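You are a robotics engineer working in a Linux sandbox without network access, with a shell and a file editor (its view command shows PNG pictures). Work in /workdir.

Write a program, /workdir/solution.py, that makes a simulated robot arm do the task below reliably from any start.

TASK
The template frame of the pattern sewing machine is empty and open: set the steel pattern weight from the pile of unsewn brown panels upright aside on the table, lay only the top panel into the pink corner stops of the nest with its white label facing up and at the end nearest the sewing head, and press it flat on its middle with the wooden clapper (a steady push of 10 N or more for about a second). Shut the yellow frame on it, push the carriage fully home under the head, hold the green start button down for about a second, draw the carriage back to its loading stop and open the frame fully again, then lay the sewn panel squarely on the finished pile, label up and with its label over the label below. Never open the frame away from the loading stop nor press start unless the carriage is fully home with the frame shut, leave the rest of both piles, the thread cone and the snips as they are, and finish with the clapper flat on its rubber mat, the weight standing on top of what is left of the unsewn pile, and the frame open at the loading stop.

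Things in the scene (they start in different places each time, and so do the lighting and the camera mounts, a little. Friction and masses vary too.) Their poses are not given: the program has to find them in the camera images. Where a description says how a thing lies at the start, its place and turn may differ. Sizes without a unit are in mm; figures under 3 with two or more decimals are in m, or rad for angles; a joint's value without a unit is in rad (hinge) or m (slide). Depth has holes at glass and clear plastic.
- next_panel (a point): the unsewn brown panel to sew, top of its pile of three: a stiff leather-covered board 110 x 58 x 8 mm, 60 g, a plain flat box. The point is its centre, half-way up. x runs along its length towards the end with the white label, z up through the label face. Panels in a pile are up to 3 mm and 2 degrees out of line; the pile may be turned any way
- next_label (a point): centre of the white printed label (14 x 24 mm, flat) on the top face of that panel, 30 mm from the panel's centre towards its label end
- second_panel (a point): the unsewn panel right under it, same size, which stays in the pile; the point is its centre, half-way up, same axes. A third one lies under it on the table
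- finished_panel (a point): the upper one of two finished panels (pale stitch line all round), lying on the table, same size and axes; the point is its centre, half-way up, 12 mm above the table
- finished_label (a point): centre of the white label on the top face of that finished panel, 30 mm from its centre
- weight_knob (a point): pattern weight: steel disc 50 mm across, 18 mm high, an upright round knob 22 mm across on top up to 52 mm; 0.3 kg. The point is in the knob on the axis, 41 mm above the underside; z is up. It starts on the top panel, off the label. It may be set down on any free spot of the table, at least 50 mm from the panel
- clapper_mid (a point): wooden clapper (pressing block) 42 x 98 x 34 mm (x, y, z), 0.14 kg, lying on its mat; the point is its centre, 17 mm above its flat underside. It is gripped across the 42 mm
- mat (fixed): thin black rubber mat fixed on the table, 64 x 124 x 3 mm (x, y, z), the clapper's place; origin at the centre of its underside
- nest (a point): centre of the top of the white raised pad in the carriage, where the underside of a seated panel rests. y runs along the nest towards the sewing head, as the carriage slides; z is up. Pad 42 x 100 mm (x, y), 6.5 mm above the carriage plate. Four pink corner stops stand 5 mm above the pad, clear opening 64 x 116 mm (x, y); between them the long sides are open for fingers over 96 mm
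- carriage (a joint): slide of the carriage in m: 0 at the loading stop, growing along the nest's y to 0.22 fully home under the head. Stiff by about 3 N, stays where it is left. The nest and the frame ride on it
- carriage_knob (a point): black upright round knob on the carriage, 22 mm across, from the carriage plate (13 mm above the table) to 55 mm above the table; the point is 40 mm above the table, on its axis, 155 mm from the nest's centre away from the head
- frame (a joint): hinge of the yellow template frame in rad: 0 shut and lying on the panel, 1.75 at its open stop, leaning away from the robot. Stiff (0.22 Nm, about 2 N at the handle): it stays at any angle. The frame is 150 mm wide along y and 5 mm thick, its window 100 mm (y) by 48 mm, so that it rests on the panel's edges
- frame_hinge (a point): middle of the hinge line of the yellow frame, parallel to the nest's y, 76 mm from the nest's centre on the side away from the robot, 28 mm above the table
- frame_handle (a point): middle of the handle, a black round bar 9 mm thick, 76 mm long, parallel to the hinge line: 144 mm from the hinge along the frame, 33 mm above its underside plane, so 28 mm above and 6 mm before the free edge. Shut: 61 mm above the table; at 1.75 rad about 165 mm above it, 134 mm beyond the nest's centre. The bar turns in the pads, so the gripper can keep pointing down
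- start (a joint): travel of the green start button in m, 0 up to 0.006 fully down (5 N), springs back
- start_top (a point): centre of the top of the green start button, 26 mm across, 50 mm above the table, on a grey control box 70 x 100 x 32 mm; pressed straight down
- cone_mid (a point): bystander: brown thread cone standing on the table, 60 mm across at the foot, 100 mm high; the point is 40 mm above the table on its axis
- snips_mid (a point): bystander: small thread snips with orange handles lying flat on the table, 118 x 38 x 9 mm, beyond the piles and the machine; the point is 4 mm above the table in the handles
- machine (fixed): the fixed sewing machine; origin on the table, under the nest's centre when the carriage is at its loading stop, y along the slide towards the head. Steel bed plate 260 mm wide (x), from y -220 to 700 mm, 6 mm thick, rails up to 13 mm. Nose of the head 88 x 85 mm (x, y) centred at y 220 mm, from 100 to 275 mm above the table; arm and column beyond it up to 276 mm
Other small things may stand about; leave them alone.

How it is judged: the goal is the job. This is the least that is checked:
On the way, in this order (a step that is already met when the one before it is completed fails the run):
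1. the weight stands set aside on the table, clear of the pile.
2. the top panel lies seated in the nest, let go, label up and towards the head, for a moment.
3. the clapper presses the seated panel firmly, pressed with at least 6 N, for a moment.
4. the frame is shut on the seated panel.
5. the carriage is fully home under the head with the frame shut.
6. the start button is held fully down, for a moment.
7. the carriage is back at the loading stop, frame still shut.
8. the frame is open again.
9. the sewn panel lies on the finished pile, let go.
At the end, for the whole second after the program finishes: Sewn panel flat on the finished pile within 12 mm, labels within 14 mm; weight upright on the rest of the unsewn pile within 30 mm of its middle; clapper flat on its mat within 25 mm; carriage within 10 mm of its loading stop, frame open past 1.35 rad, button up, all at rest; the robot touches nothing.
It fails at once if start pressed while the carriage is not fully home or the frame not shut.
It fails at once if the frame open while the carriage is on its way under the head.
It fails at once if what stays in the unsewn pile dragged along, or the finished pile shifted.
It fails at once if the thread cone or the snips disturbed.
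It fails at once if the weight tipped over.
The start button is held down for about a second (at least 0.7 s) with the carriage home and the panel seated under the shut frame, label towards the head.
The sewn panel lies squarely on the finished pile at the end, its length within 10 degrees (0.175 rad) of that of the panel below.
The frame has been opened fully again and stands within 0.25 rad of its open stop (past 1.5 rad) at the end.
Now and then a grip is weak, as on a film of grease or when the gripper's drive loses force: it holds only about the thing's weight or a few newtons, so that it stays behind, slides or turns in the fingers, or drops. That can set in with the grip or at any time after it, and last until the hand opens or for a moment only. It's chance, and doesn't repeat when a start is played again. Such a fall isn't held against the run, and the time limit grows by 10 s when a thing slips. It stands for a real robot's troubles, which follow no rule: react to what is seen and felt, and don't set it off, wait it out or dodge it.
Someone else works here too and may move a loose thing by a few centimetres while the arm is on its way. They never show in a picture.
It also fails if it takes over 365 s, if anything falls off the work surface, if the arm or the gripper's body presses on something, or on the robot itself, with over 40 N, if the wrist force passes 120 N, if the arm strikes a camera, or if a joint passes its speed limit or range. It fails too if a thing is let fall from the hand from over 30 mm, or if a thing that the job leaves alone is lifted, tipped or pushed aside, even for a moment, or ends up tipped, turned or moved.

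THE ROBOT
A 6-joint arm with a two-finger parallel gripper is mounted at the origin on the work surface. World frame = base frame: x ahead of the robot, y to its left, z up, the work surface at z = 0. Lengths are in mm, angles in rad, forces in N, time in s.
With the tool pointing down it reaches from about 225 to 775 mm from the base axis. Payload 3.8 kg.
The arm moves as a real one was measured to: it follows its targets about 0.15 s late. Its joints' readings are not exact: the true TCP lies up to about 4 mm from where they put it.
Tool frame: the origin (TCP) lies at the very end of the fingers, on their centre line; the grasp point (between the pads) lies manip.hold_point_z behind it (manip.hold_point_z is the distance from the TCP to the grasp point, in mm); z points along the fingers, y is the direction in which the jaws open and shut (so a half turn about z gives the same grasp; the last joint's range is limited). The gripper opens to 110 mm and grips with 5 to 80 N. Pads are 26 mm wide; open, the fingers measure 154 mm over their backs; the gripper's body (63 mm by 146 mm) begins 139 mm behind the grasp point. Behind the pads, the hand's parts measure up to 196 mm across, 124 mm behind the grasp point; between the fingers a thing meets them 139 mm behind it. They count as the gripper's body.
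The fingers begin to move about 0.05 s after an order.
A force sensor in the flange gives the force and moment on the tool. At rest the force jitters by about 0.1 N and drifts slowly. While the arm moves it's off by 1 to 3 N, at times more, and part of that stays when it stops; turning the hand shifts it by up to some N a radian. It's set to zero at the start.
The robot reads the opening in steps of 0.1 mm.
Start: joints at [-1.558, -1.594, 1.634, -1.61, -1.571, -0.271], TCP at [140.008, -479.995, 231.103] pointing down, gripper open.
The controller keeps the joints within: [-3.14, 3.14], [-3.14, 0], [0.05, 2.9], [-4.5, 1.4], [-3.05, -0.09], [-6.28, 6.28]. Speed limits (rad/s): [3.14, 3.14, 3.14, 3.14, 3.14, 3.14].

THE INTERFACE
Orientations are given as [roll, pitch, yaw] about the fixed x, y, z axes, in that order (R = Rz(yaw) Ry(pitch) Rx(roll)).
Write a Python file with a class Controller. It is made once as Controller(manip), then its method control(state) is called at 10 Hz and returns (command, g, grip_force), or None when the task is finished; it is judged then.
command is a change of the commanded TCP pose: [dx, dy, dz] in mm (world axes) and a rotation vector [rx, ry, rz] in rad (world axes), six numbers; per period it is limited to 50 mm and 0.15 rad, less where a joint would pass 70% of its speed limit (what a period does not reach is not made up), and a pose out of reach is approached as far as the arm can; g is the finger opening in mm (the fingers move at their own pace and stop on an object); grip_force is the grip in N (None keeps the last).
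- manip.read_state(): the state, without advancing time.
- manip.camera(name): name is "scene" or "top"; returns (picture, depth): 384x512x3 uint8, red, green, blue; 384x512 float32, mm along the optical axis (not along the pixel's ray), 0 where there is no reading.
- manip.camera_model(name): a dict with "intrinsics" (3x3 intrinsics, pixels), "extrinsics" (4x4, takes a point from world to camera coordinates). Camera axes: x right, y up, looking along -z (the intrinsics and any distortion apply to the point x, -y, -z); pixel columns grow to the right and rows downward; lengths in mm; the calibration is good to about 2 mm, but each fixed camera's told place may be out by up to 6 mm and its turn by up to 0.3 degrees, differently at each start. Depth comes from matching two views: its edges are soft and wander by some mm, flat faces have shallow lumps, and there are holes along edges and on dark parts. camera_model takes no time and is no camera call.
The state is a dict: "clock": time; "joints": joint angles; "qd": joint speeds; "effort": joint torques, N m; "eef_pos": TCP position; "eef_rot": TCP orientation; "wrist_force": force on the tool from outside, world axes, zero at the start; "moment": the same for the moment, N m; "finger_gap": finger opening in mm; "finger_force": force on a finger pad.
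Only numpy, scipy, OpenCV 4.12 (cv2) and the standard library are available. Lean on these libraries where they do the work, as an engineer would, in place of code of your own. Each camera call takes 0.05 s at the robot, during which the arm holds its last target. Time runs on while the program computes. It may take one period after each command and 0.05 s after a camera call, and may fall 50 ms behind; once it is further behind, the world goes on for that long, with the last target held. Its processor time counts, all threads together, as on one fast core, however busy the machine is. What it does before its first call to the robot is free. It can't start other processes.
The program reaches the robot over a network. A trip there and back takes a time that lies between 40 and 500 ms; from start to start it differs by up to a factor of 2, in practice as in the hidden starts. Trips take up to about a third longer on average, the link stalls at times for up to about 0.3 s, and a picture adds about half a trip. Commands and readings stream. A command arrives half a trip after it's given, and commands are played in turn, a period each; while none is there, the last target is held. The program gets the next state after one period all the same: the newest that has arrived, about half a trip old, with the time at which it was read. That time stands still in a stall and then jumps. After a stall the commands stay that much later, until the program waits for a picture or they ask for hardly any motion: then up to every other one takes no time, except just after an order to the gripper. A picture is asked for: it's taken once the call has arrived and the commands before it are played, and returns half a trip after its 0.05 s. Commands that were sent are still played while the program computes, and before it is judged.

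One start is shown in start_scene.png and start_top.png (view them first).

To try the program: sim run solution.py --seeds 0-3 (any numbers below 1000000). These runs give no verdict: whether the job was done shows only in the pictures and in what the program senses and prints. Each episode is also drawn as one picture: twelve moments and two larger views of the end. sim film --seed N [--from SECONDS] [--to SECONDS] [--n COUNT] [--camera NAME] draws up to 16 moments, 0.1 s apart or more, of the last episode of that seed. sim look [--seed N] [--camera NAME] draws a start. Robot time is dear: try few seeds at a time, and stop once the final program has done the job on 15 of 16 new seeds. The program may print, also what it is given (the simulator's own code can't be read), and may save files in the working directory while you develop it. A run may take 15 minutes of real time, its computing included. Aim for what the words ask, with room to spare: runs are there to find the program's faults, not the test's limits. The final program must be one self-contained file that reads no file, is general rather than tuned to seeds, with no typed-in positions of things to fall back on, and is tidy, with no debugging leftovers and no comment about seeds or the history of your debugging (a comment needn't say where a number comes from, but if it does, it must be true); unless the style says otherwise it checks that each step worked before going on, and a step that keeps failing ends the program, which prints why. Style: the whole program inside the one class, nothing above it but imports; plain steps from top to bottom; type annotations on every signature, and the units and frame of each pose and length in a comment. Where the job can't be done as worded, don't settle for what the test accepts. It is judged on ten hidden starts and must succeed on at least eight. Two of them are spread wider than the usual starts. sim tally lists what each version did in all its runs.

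View /workdir/start_scene.png

View /workdir/start_top.png

```bash
cd /workdir; ls -la; sim --help; sim run --help; sim look --help; sim film --help; nproc; python3 -c "import cv2,scipy,numpy;print(cv2.__version__,scipy.__version__,numpy.__version__)"; python3 -c "import matplotlib"
```

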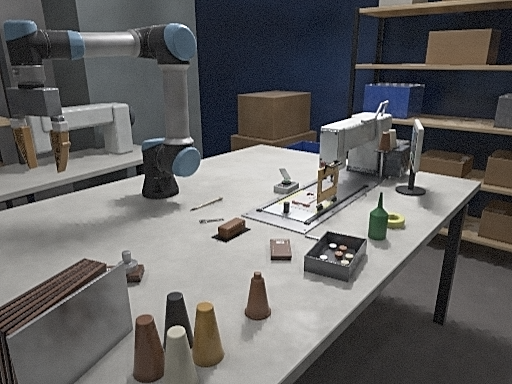

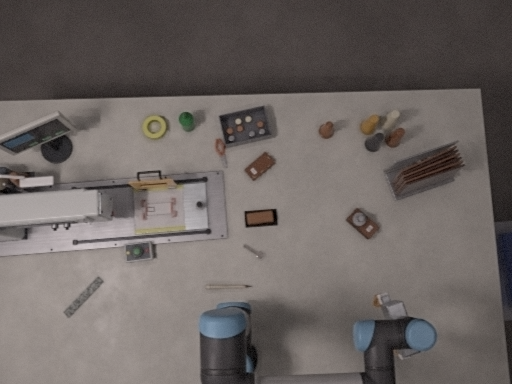

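```text
total 596
drwxr-xr-x  3 agent agent   4096 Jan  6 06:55 .
drwxr-xr-x 23 root  root    4096 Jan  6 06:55 ..
drwxr-xr-x  2 agent agent   4096 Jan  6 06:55 pics
-rw-r--r--  1 agent agent 339103 Jan  1  1970 start_scene.png
-rw-r--r--  1 agent agent 255433 Jan  1  1970 start_top.png
usage: sim [-h] {run,look,film,tally} ...

positional arguments:
  {run,look,film,tally}

options:
  -h, --help            show this help message and exit
usage: sim run [-h] [--seeds SEEDS] [--film] program

positional arguments:
  program

options:
  -h, --help     show this help message and exit
  --seeds SEEDS
  --film
usage: sim look [-h] [--seed SEED] [--camera CAMERA]

options:
  -h, --help       show this help message and exit
  --seed SEED
  --camera CAMERA
usage: sim film [-h] [--seed SEED] [--from START] [--to STOP] [--n N]
                [--camera CAMERA]

options:
  -h, --help       show this help message and exit
  --seed SEED
  --from START
  --to STOP
  --n N
  --camera CAMERA
4
4.12.0 1.16.1 2.3.5
Traceback (most recent call last):
  File "<string>", line 1, in <module>
    import matplotlib
ModuleNotFoundError: No module named 'matplotlib'
```

```bash
cd /workdir; mkdir -p data; cat > cap.py <<'E'
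import numpy as np, pickle, os, time
class Controller:
    def __init__(s, manip):
        s.m=manip
        print([a for a in dir(manip) if not a.startswith('_')], manip.hold_point_z)
    def control(s, st):
        d={'st':st}
        for n in ('top','scene'):
            d[n+'_model']=s.m.camera_model(n)
            d[n]=[]
            for i in range(8):
                d[n].append(s.m.camera(n))
        print(st, s.m.read_state()['clock'])
        print(d['top_model'],d['scene_model'])
        k=len(os.listdir('data'))
        pickle.dump(d,open(f'data/c{k}.pkl','wb'))
        return None
E
time sim run cap.py --seeds 0; ls data pics
```

```text
seed 0: ran (5.7 s, 0.07 s of it while the program computed)
  peaks (forces smoothed over 0.04 s; joint_speed as a share of its limit): {'wrist_N': 0.03, 'joint_speed': 0.0}
  printed:
    ['Unreachable', 'camera', 'camera_model', 'hold_point_z', 'read_state'] 18.9
    {'clock': 0.0, 'joints': array([-1.558308, -1.594308,  1.633812, -1.610292, -1.5708  , -0.27132 ]), 'qd': array([ 5.97867383e-04, -4.27549612e-04, -1.24472558e-03, -3.47405027e-04,
           -1.49699215e-03, -1.29629483e-05]), 'effort': array([ 4.73983562e-03, -2.34802724e+01, -2.45575925e+01, -2.81191898e+00,
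            7.25008706e-04,  2.42967064e-03]), 'eef_pos': array([ 140.00376535, -479.98884771,  231.1001624 ]), 'eef_rot': array([-3.14159135e+00, -9.00661524e-06,  1.85460465e+00]), 'wrist_force': array([0., 0., 0.]), 'moment': array([-5.70504880e-05, -8.02718592e-04,  4.85572824e-04]), 'finger_force': 0.0, 'finger_gap': 110.45400000000001} 4.2667
    {'intrinsics': array([[501.27141606,   0.        , 252.11312371],
           [  0.        , 501.27141606, 196.39101686],
           [  0.        ,   0.        ,   1.        ]]), 'extrinsics': array([[-7.31358841e-03, -9.99973171e-01,  4.11667341e-04,
            -7.65121602e+01],
           [ 9.87328072e-01, -7.15584110e-03,  1.58530979e-01,
            -5.84144543e+02],
           [-1.58523780e-01,  1.56588105e-03,  9.87353918e-01,
            -1.81746800e+03],
           [ 0.00000000e+00,  0.00000000e+00,  0.00000000e+00,
             1.00000000e+00]])} {'intrinsics': array([[391.47662505,   0.        , 257.39263035],
           [  0.        , 391.47662505, 196.01792275],
           [  0.        ,   0.        ,   1.        ]]), 'extrinsics': array([[ 7.65432135e-01,  6.43512647e-01,  2.26265697e-03,
            -3.86978845e+02],
           [-2.39326714e-01,  2.81402002e-01,  9.29266182e-01,
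             4.17516111e+01],
           [ 5.97357825e-01, -7.11831712e-01,  3.69403902e-01,
            -1.65449028e+03],
           [ 0.00000000e+00,  0.00000000e+00,  0.00000000e+00,
             1.00000000e+00]])}
1 run
data:
c0.pkl

pics:

real	0m6.759s
user	0m0.036s
sys	0m0.004s
```

```bash
cd /workdir; sim run cap.py --seeds 1-7 | grep -E "^seed|Error"; ls data pics; cat > v.py <<'E'
import pickle,numpy as np,cv2
for k in range(8):
    d=pickle.load(open(f'data/c{k}.pkl','rb'))
    for n in('top','scene'):
        E=d[n+'_model']['extrinsics'];print(k,n,np.linalg.inv(E)[:3,3].round(), d[n+'_model']['intrinsics'][[0,0,1],[0,2,2]].round(1),list(d[n+'_model']))
ims=[np.mean([x[0] for x in pickle.load(open(f'data/c{k}.pkl','rb'))['top']],0)[60:330,:,::-1].astype('uint8') for k in range(8)]
cv2.imwrite('a.png',cv2.resize(np.vstack([np.hstack(ims[i:i+2]) for i in (0,2,4,6)]),None,fx=1.6,fy=1.6,interpolation=cv2.INTER_CUBIC))
ims=[np.mean([x[0] for x in pickle.load(open(f'data/c{k}.pkl','rb'))['scene']],0)[80:350,:,::-1].astype('uint8') for k in range(8)]
cv2.imwrite('b.png',cv2.resize(np.vstack([np.hstack(ims[i:i+2]) for i in (0,2,4,6)]),None,fx=1.6,fy=1.6,interpolation=cv2.INTER_CUBIC))
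E
python3 v.py
```

View /workdir/a.png

View /workdir/b.png

```text
seed 1: ran (6.73 s)
seed 2: ran (5.69 s)
seed 3: ran (5.4 s)
seed 4: ran (4.7 s)
seed 5: ran (5.92 s)
seed 6: ran (6.1 s)
seed 7: ran (5.07 s)
data:
c0.pkl
c1.pkl
c2.pkl
c3.pkl
c4.pkl
c5.pkl
c6.pkl

pics:
0 top [ 288.  -78. 1887.] [501.3 252.1 196.4] ['intrinsics', 'extrinsics']
0 scene [1295. -940.  573.] [391.5 257.4 196. ] ['intrinsics', 'extrinsics']
1 top [ 272.  -80. 1912.] [501.3 252.1 196.4] ['intrinsics', 'extrinsics']
1 scene [1311. -925.  560.] [391.5 257.4 196. ] ['intrinsics', 'extrinsics']
2 top [ 295.  -67. 1914.] [501.3 252.1 196.4] ['intrinsics', 'extrinsics']
2 scene [1313. -950.  560.] [391.5 257.4 196. ] ['intrinsics', 'extrinsics']
3 top [ 282.  -50. 1913.] [501.3 252.1 196.4] ['intrinsics', 'extrinsics']
3 scene [1314. -934.  559.] [391.5 257.4 196. ] ['intrinsics', 'extrinsics']
4 top [ 271.  -67. 1908.] [501.3 252.1 196.4] ['intrinsics', 'extrinsics']
4 scene [1297. -962.  535.] [391.5 257.4 196. ] ['intrinsics', 'extrinsics']
5 top [ 281.  -55. 1899.] [501.3 252.1 196.4] ['intrinsics', 'extrinsics']
5 scene [1301. -953.  559.] [391.5 257.4 196. ] ['intrinsics', 'extrinsics']
6 top [ 308.  -81. 1902.] [501.3 252.1 196.4] ['intrinsics', 'extrinsics']
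6 scene [1296. -946.  566.] [391.5 257.4 196. ] ['intrinsics', 'extrinsics']
Traceback (most recent call last):
  File "/workdir/v.py", line 3, in <module>
    d=pickle.load(open(f'data/c{k}.pkl','rb'))
                  ~~~~^^^^^^^^^^^^^^^^^^^^^^^
FileNotFoundError: [Errno 2] No such file or directory: 'data/c7.pkl'
```

```text
The path /workdir/a.png does not exist. Please provide a valid path.
```

```text
The path /workdir/b.png does not exist. Please provide a valid path.
```

```bash
cd /workdir; cp data/c0.pkl data/c7.pkl; python3 v.py >/dev/null; rm data/c7.pkl; sim look --seed 1; sim look --seed 1 --camera xx; ls pics
```

View /workdir/a.png

View /workdir/b.png

```text
picture: /workdir/pics/look_1.png
look_1.png
refused: cameras: scene, top
```

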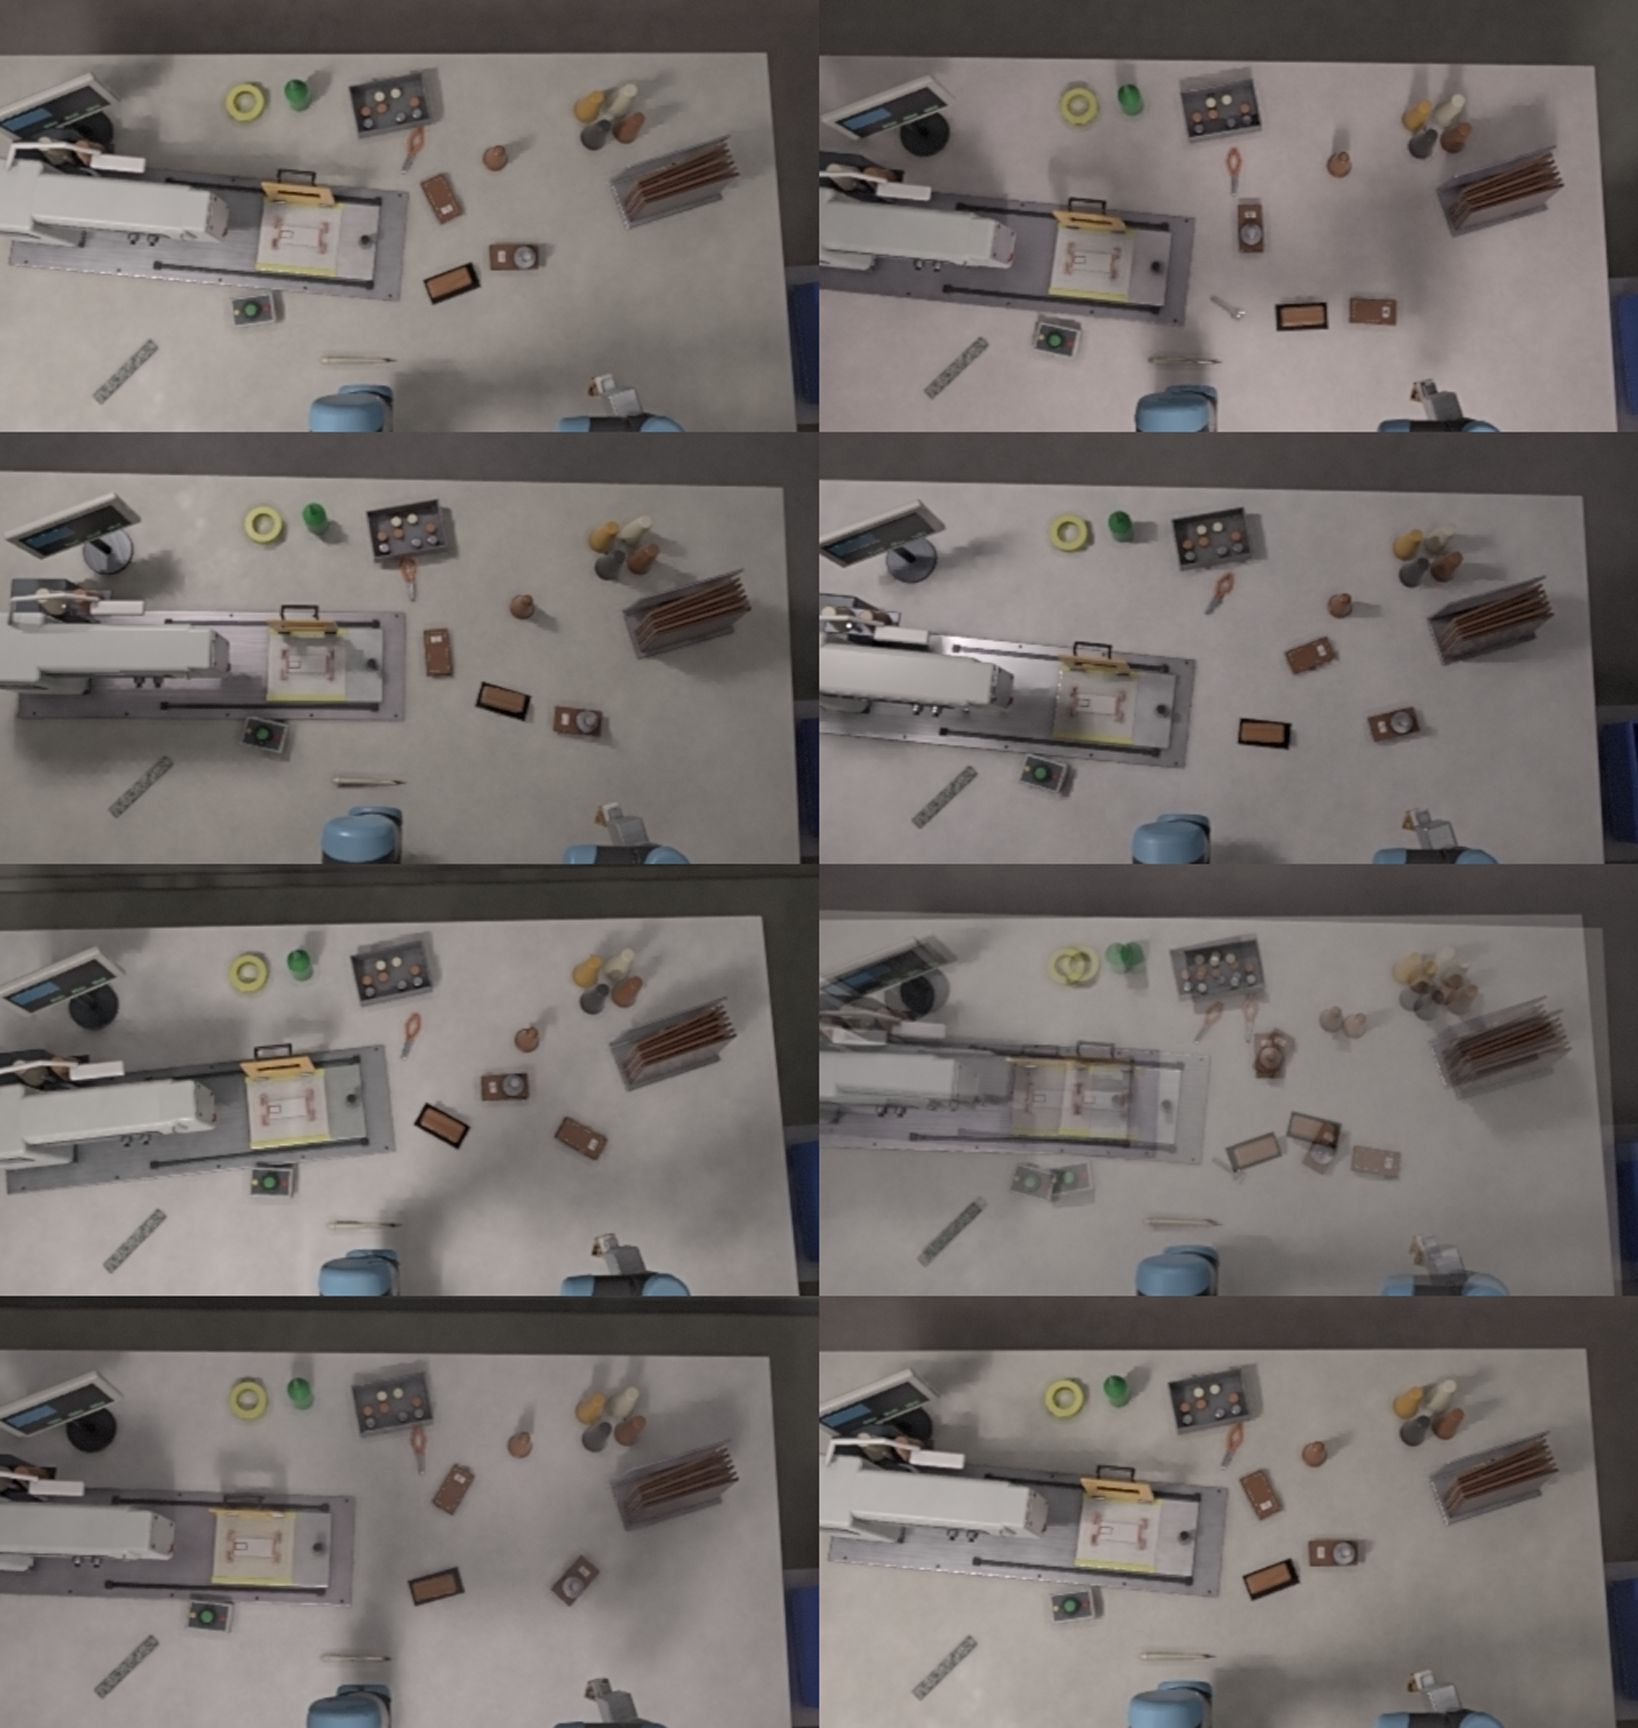

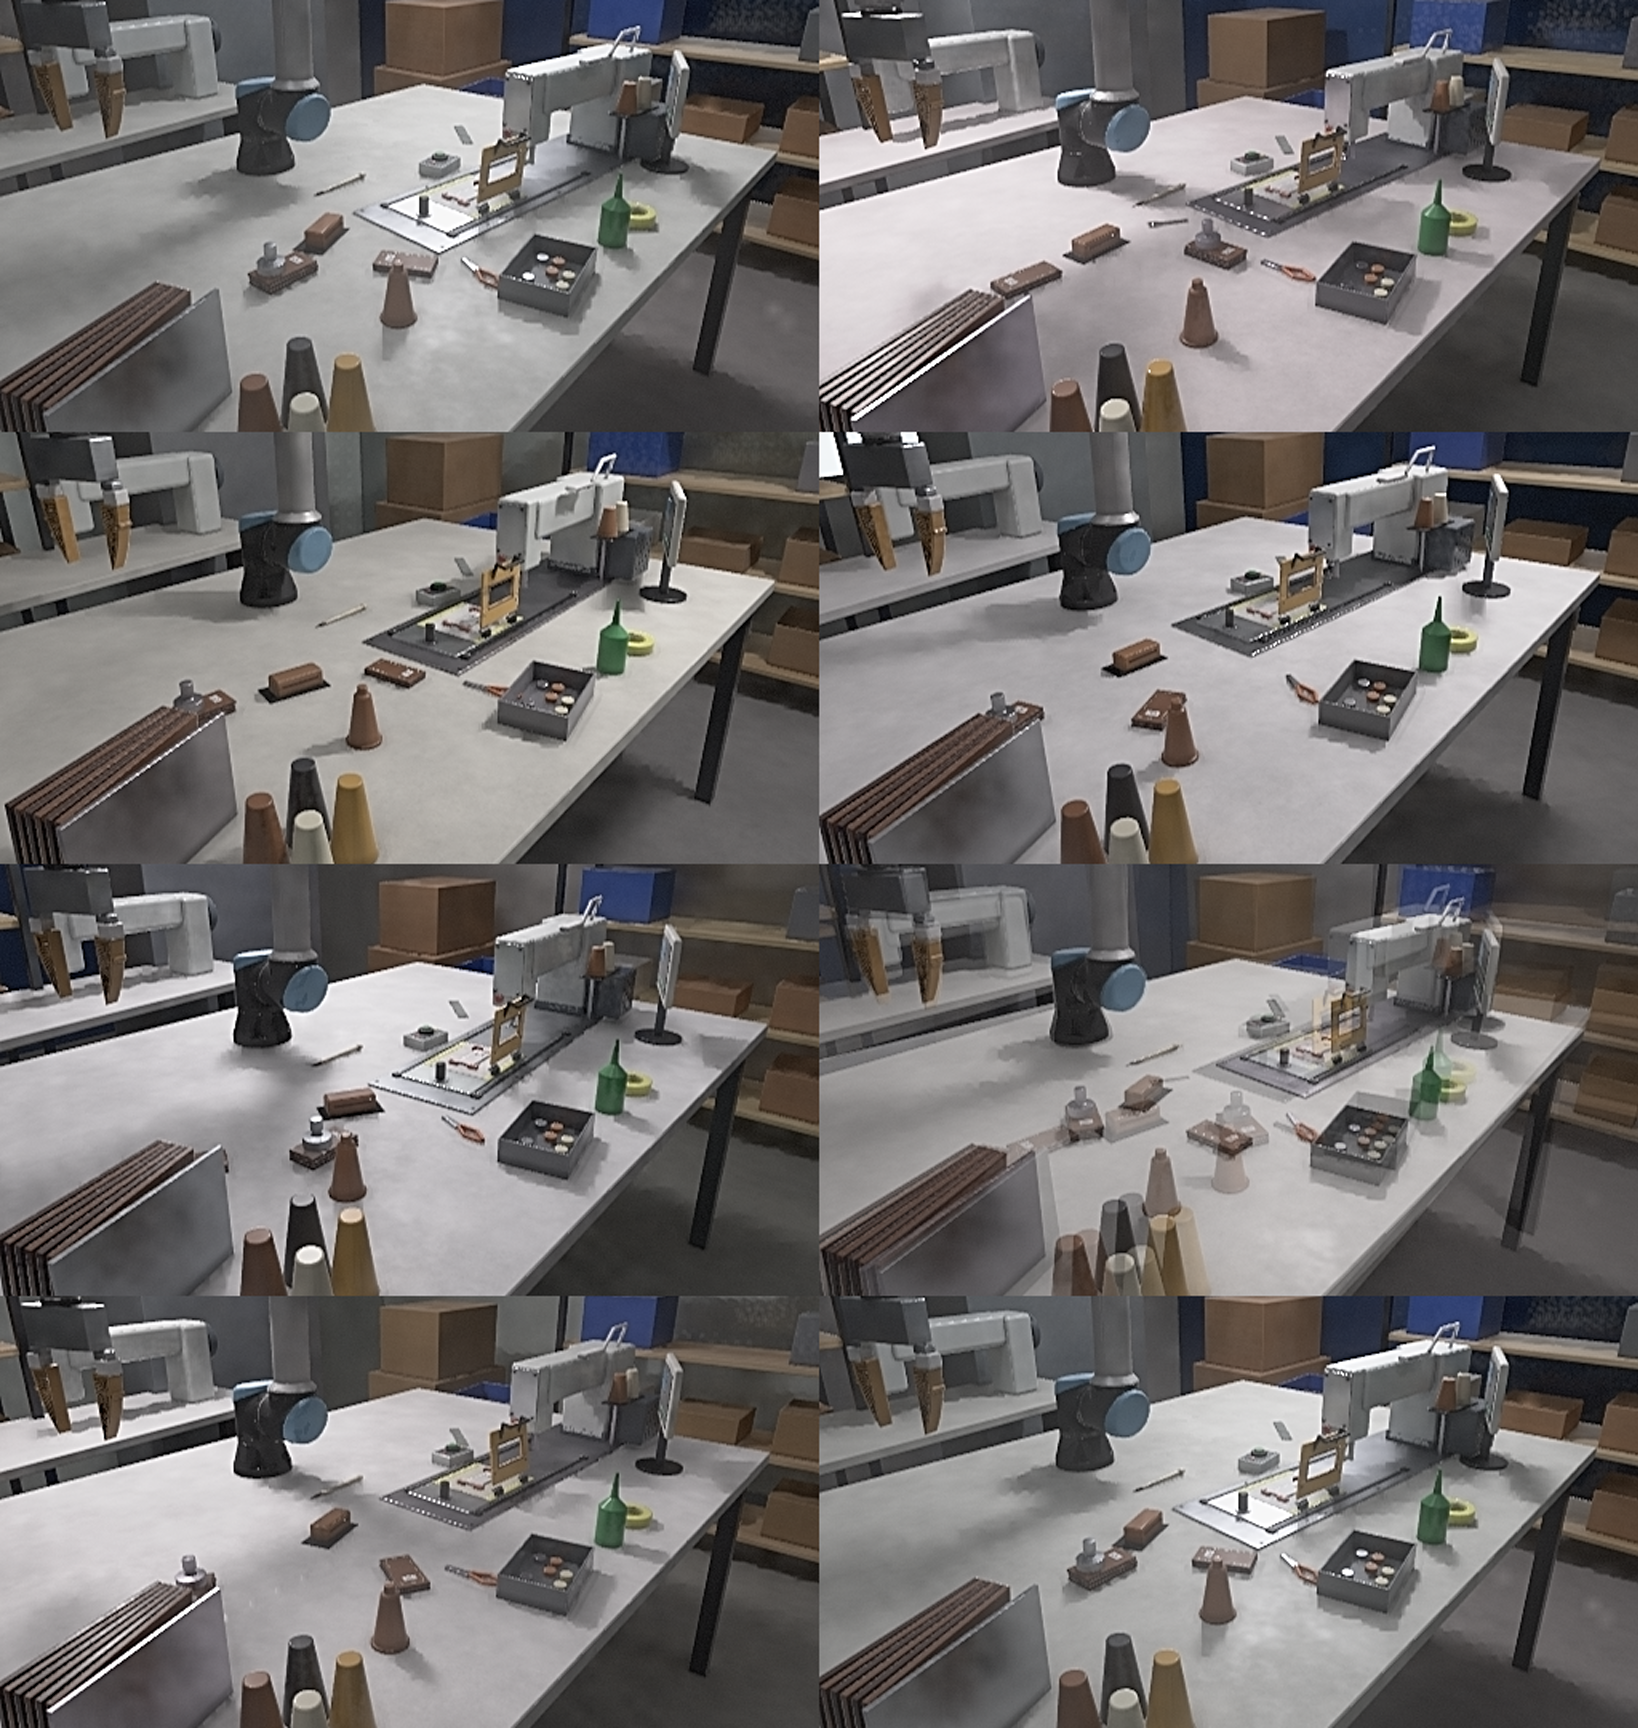

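```bash
cd /workdir; rm data/c5.pkl; mv data/c6.pkl data/c5.pkl; cat > u.py <<'E'
import pickle,numpy as np,cv2
def load(k): return pickle.load(open(f'data/c{k}.pkl','rb'))
def proj(M,P):
    c=P@M['extrinsics'][:3,:3].T+M['extrinsics'][:3,3];K=M['intrinsics']
    return np.stack([K[0,0]*c[...,0]/-c[...,2]+K[0,2],K[1,1]*-c[...,1]/-c[...,2]+K[1,2]],-1)
def cloud(M,D):
    K=M['intrinsics'];v,u=np.mgrid[:384,:512]
    c=np.stack([(u-K[0,2])/K[0,0]*D,-(v-K[1,2])/K[1,1]*D,-D],-1);T=np.linalg.inv(M['extrinsics'])
    return c@T[:3,:3].T+T[:3,3]
def rect(M,im,z,x0,x1,y0,y1,s=1):
    X,Y=np.meshgrid(np.arange(x1,x0,-s),np.arange(y1,y0,-s),indexing='ij')
    uv=proj(M,np.stack([X,Y,X*0+z],-1)).astype('f4')
    return cv2.remap(im.astype('f4'),uv[...,0],uv[...,1],cv2.INTER_CUBIC)
def avg(L):
    I=np.mean([x[0] for x in L],0);D=np.array([x[1] for x in L]);n=(D>0).sum(0)
    return I,np.where(n>0,D.sum(0)/np.maximum(n,1),0)
E
cat > v.py <<'E'
from u import *
d=load(0);M=d['top_model'];I,D=avg(d['top'])
R=rect(M,I,20,250,900,-550,600,0.7)
Z=cloud(M,D)[...,2];Z[D==0]=-50
Zr=rect(M,Z,20,250,900,-550,600,0.7)
cv2.imwrite('a.png',np.vstack([R[...,::-1].clip(0,255),cv2.applyColorMap(((Zr+20)*2.5).clip(0,255).astype('u1'),cv2.COLORMAP_TURBO)]))
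Ds=np.array([x[1] for x in d['top']]);print(Ds[:,300:303,300:305].std(0), np.std([x[0] for x in d['top']],0).mean())
print(Z[250:330:8,250:340:8].round(1))
print(Z[110:330:16,20:480:30].round(0))
E
python3 v.py
```

View /workdir/a.png

View /workdir/pics/look_1.png

```text
[[  2.671238    3.9226737   4.3514023   4.9648566   4.3837237]
 [  4.6391      4.7842975   3.1869931   5.31461     5.4144087]
 [  5.9205313   3.3250396   2.350339    3.5722263 610.3747   ]] 1.8517221430746114
[[ 0.2  0.4 -3.4 -3.1 -1.5 -3.6  0.9  3.7  2.9 -4.  -2.   4.6]
 [-3.4 -1.7 -8.2 -6.4  0.7 -3.7 -2.2 -1.  -3.1 -2.4 -1.3 -3.6]
 [-2.7 -2.5 -4.7 -7.6 -3.1 -2.4  2.2 -3.6 -4.8 -2.  -0.7 -4.7]
 [-0.8  0.3 -0.2 -3.4 -5.3 -5.4  1.  -1.4 -2.3 -4.2 -5.4  0.4]
 [ 2.8  2.6  1.6  1.2 -1.  -6.2 -1.3 -5.1 -7.1 -6.7 -7.2  1. ]
 [-3.3 -1.4 -4.7  1.4  1.2 -3.5 -3.3  3.  -0.6 -2.3 -3.2  1.3]
 [ 2.1 -5.1 -1.2  1.9  5.  -1.6  1.7  1.7  0.7  3.6  2.1  1.6]
 [ 2.2  4.8  1.8 -1.6 -6.2 -6.8  1.6  1.1  0.  -0.3 -1.9  0.6]
 [-0.2  3.6  4.7 -3.6 -4.2 -0.1  1.   2.  -0.6 -3.  -1.3 -1.5]
 [ 0.7 -1.9 -1.4  1.2 -0.1 -4.1 -1.8 -0.3 -1.3 -6.2 -5.1  0.5]]
[[  2. 281.   4.  -1.   0.  -3.   1.   6.   2.  -2.  -2.  -2.  -6.  -2.
   -6.  -5.]
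 [272. 192.   3.  -4.   2.  -2.  -1.   1.  10.  -2.  -5.  -5.   8.  -3.
   -4.  -1.]
 [156.  53.   6.   1.  -1.   6.  -7.  19.   1.  -3.  -3.  -1.  51.  -2.
   -2.  -5.]
 [164. 169. 257.  -5.  -2.  -3.  -4.  -7.  -7.  -2.  -3.  -9.  -1. 115.
  143. -10.]
 [276. 275. 273. -50.   4.  80.   8.  -4.  -2.  -2.  -2.  -8.  -5. 145.
  144.  -4.]
 [270. 270. 276. 274. 161.  15.  16.   6.  -1.  -2.  -6.   4.  -5.  83.
   -1.  -4.]
 [225.  42. 229. 233. 133.  14.  14.  23.  -4.  -1.   5.   1.  -7.  -2.
   -5.  -5.]
 [  0.   6.   8.   3.   8.  13.  15.  15.  -3.  -5.  21.  -2.  -3.  -6.
   -3.  -6.]
 [  4.   1.   4.  -1.  -0.   5.  -0.   9.   0.  18.  -0.  -0.   0.  -9.
   -2.  -5.]
 [ -1.  -1.  -3.  -1.  -4.  30.   2.  -2.  -2.  -7.  -1.  -1.  -1.  -3.
   -6.  -0.]
 [  2.   1.  -3.  -3.  -2.  -7.  -5.  -1.  -0.  -2.  -2.  -4.  -2.  -2.
   -1.   1.]
 [  2.   1.   3.   1.   1.  -1.  -2.   1.   1.  -4.  -2.  -4.  -8.  -0.
   -2.  -0.]
 [ -1.  -1.  -1.  -2.  -4.   1.  -4. 206.  -2.  -4.  -0.   2. 386.  -0.
   -3.  -1.]
 [  1.  -3.   0.  -1.  -2.   3. 631. 630.  -2.  -3.  -7.   1. 417. -50.
   -2.  -4.]]
[ WARN:0@0.312] global loadsave.cpp:1063 imwrite_ Unsupported depth image for selected encoder is fallbacked to CV_8U.
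```

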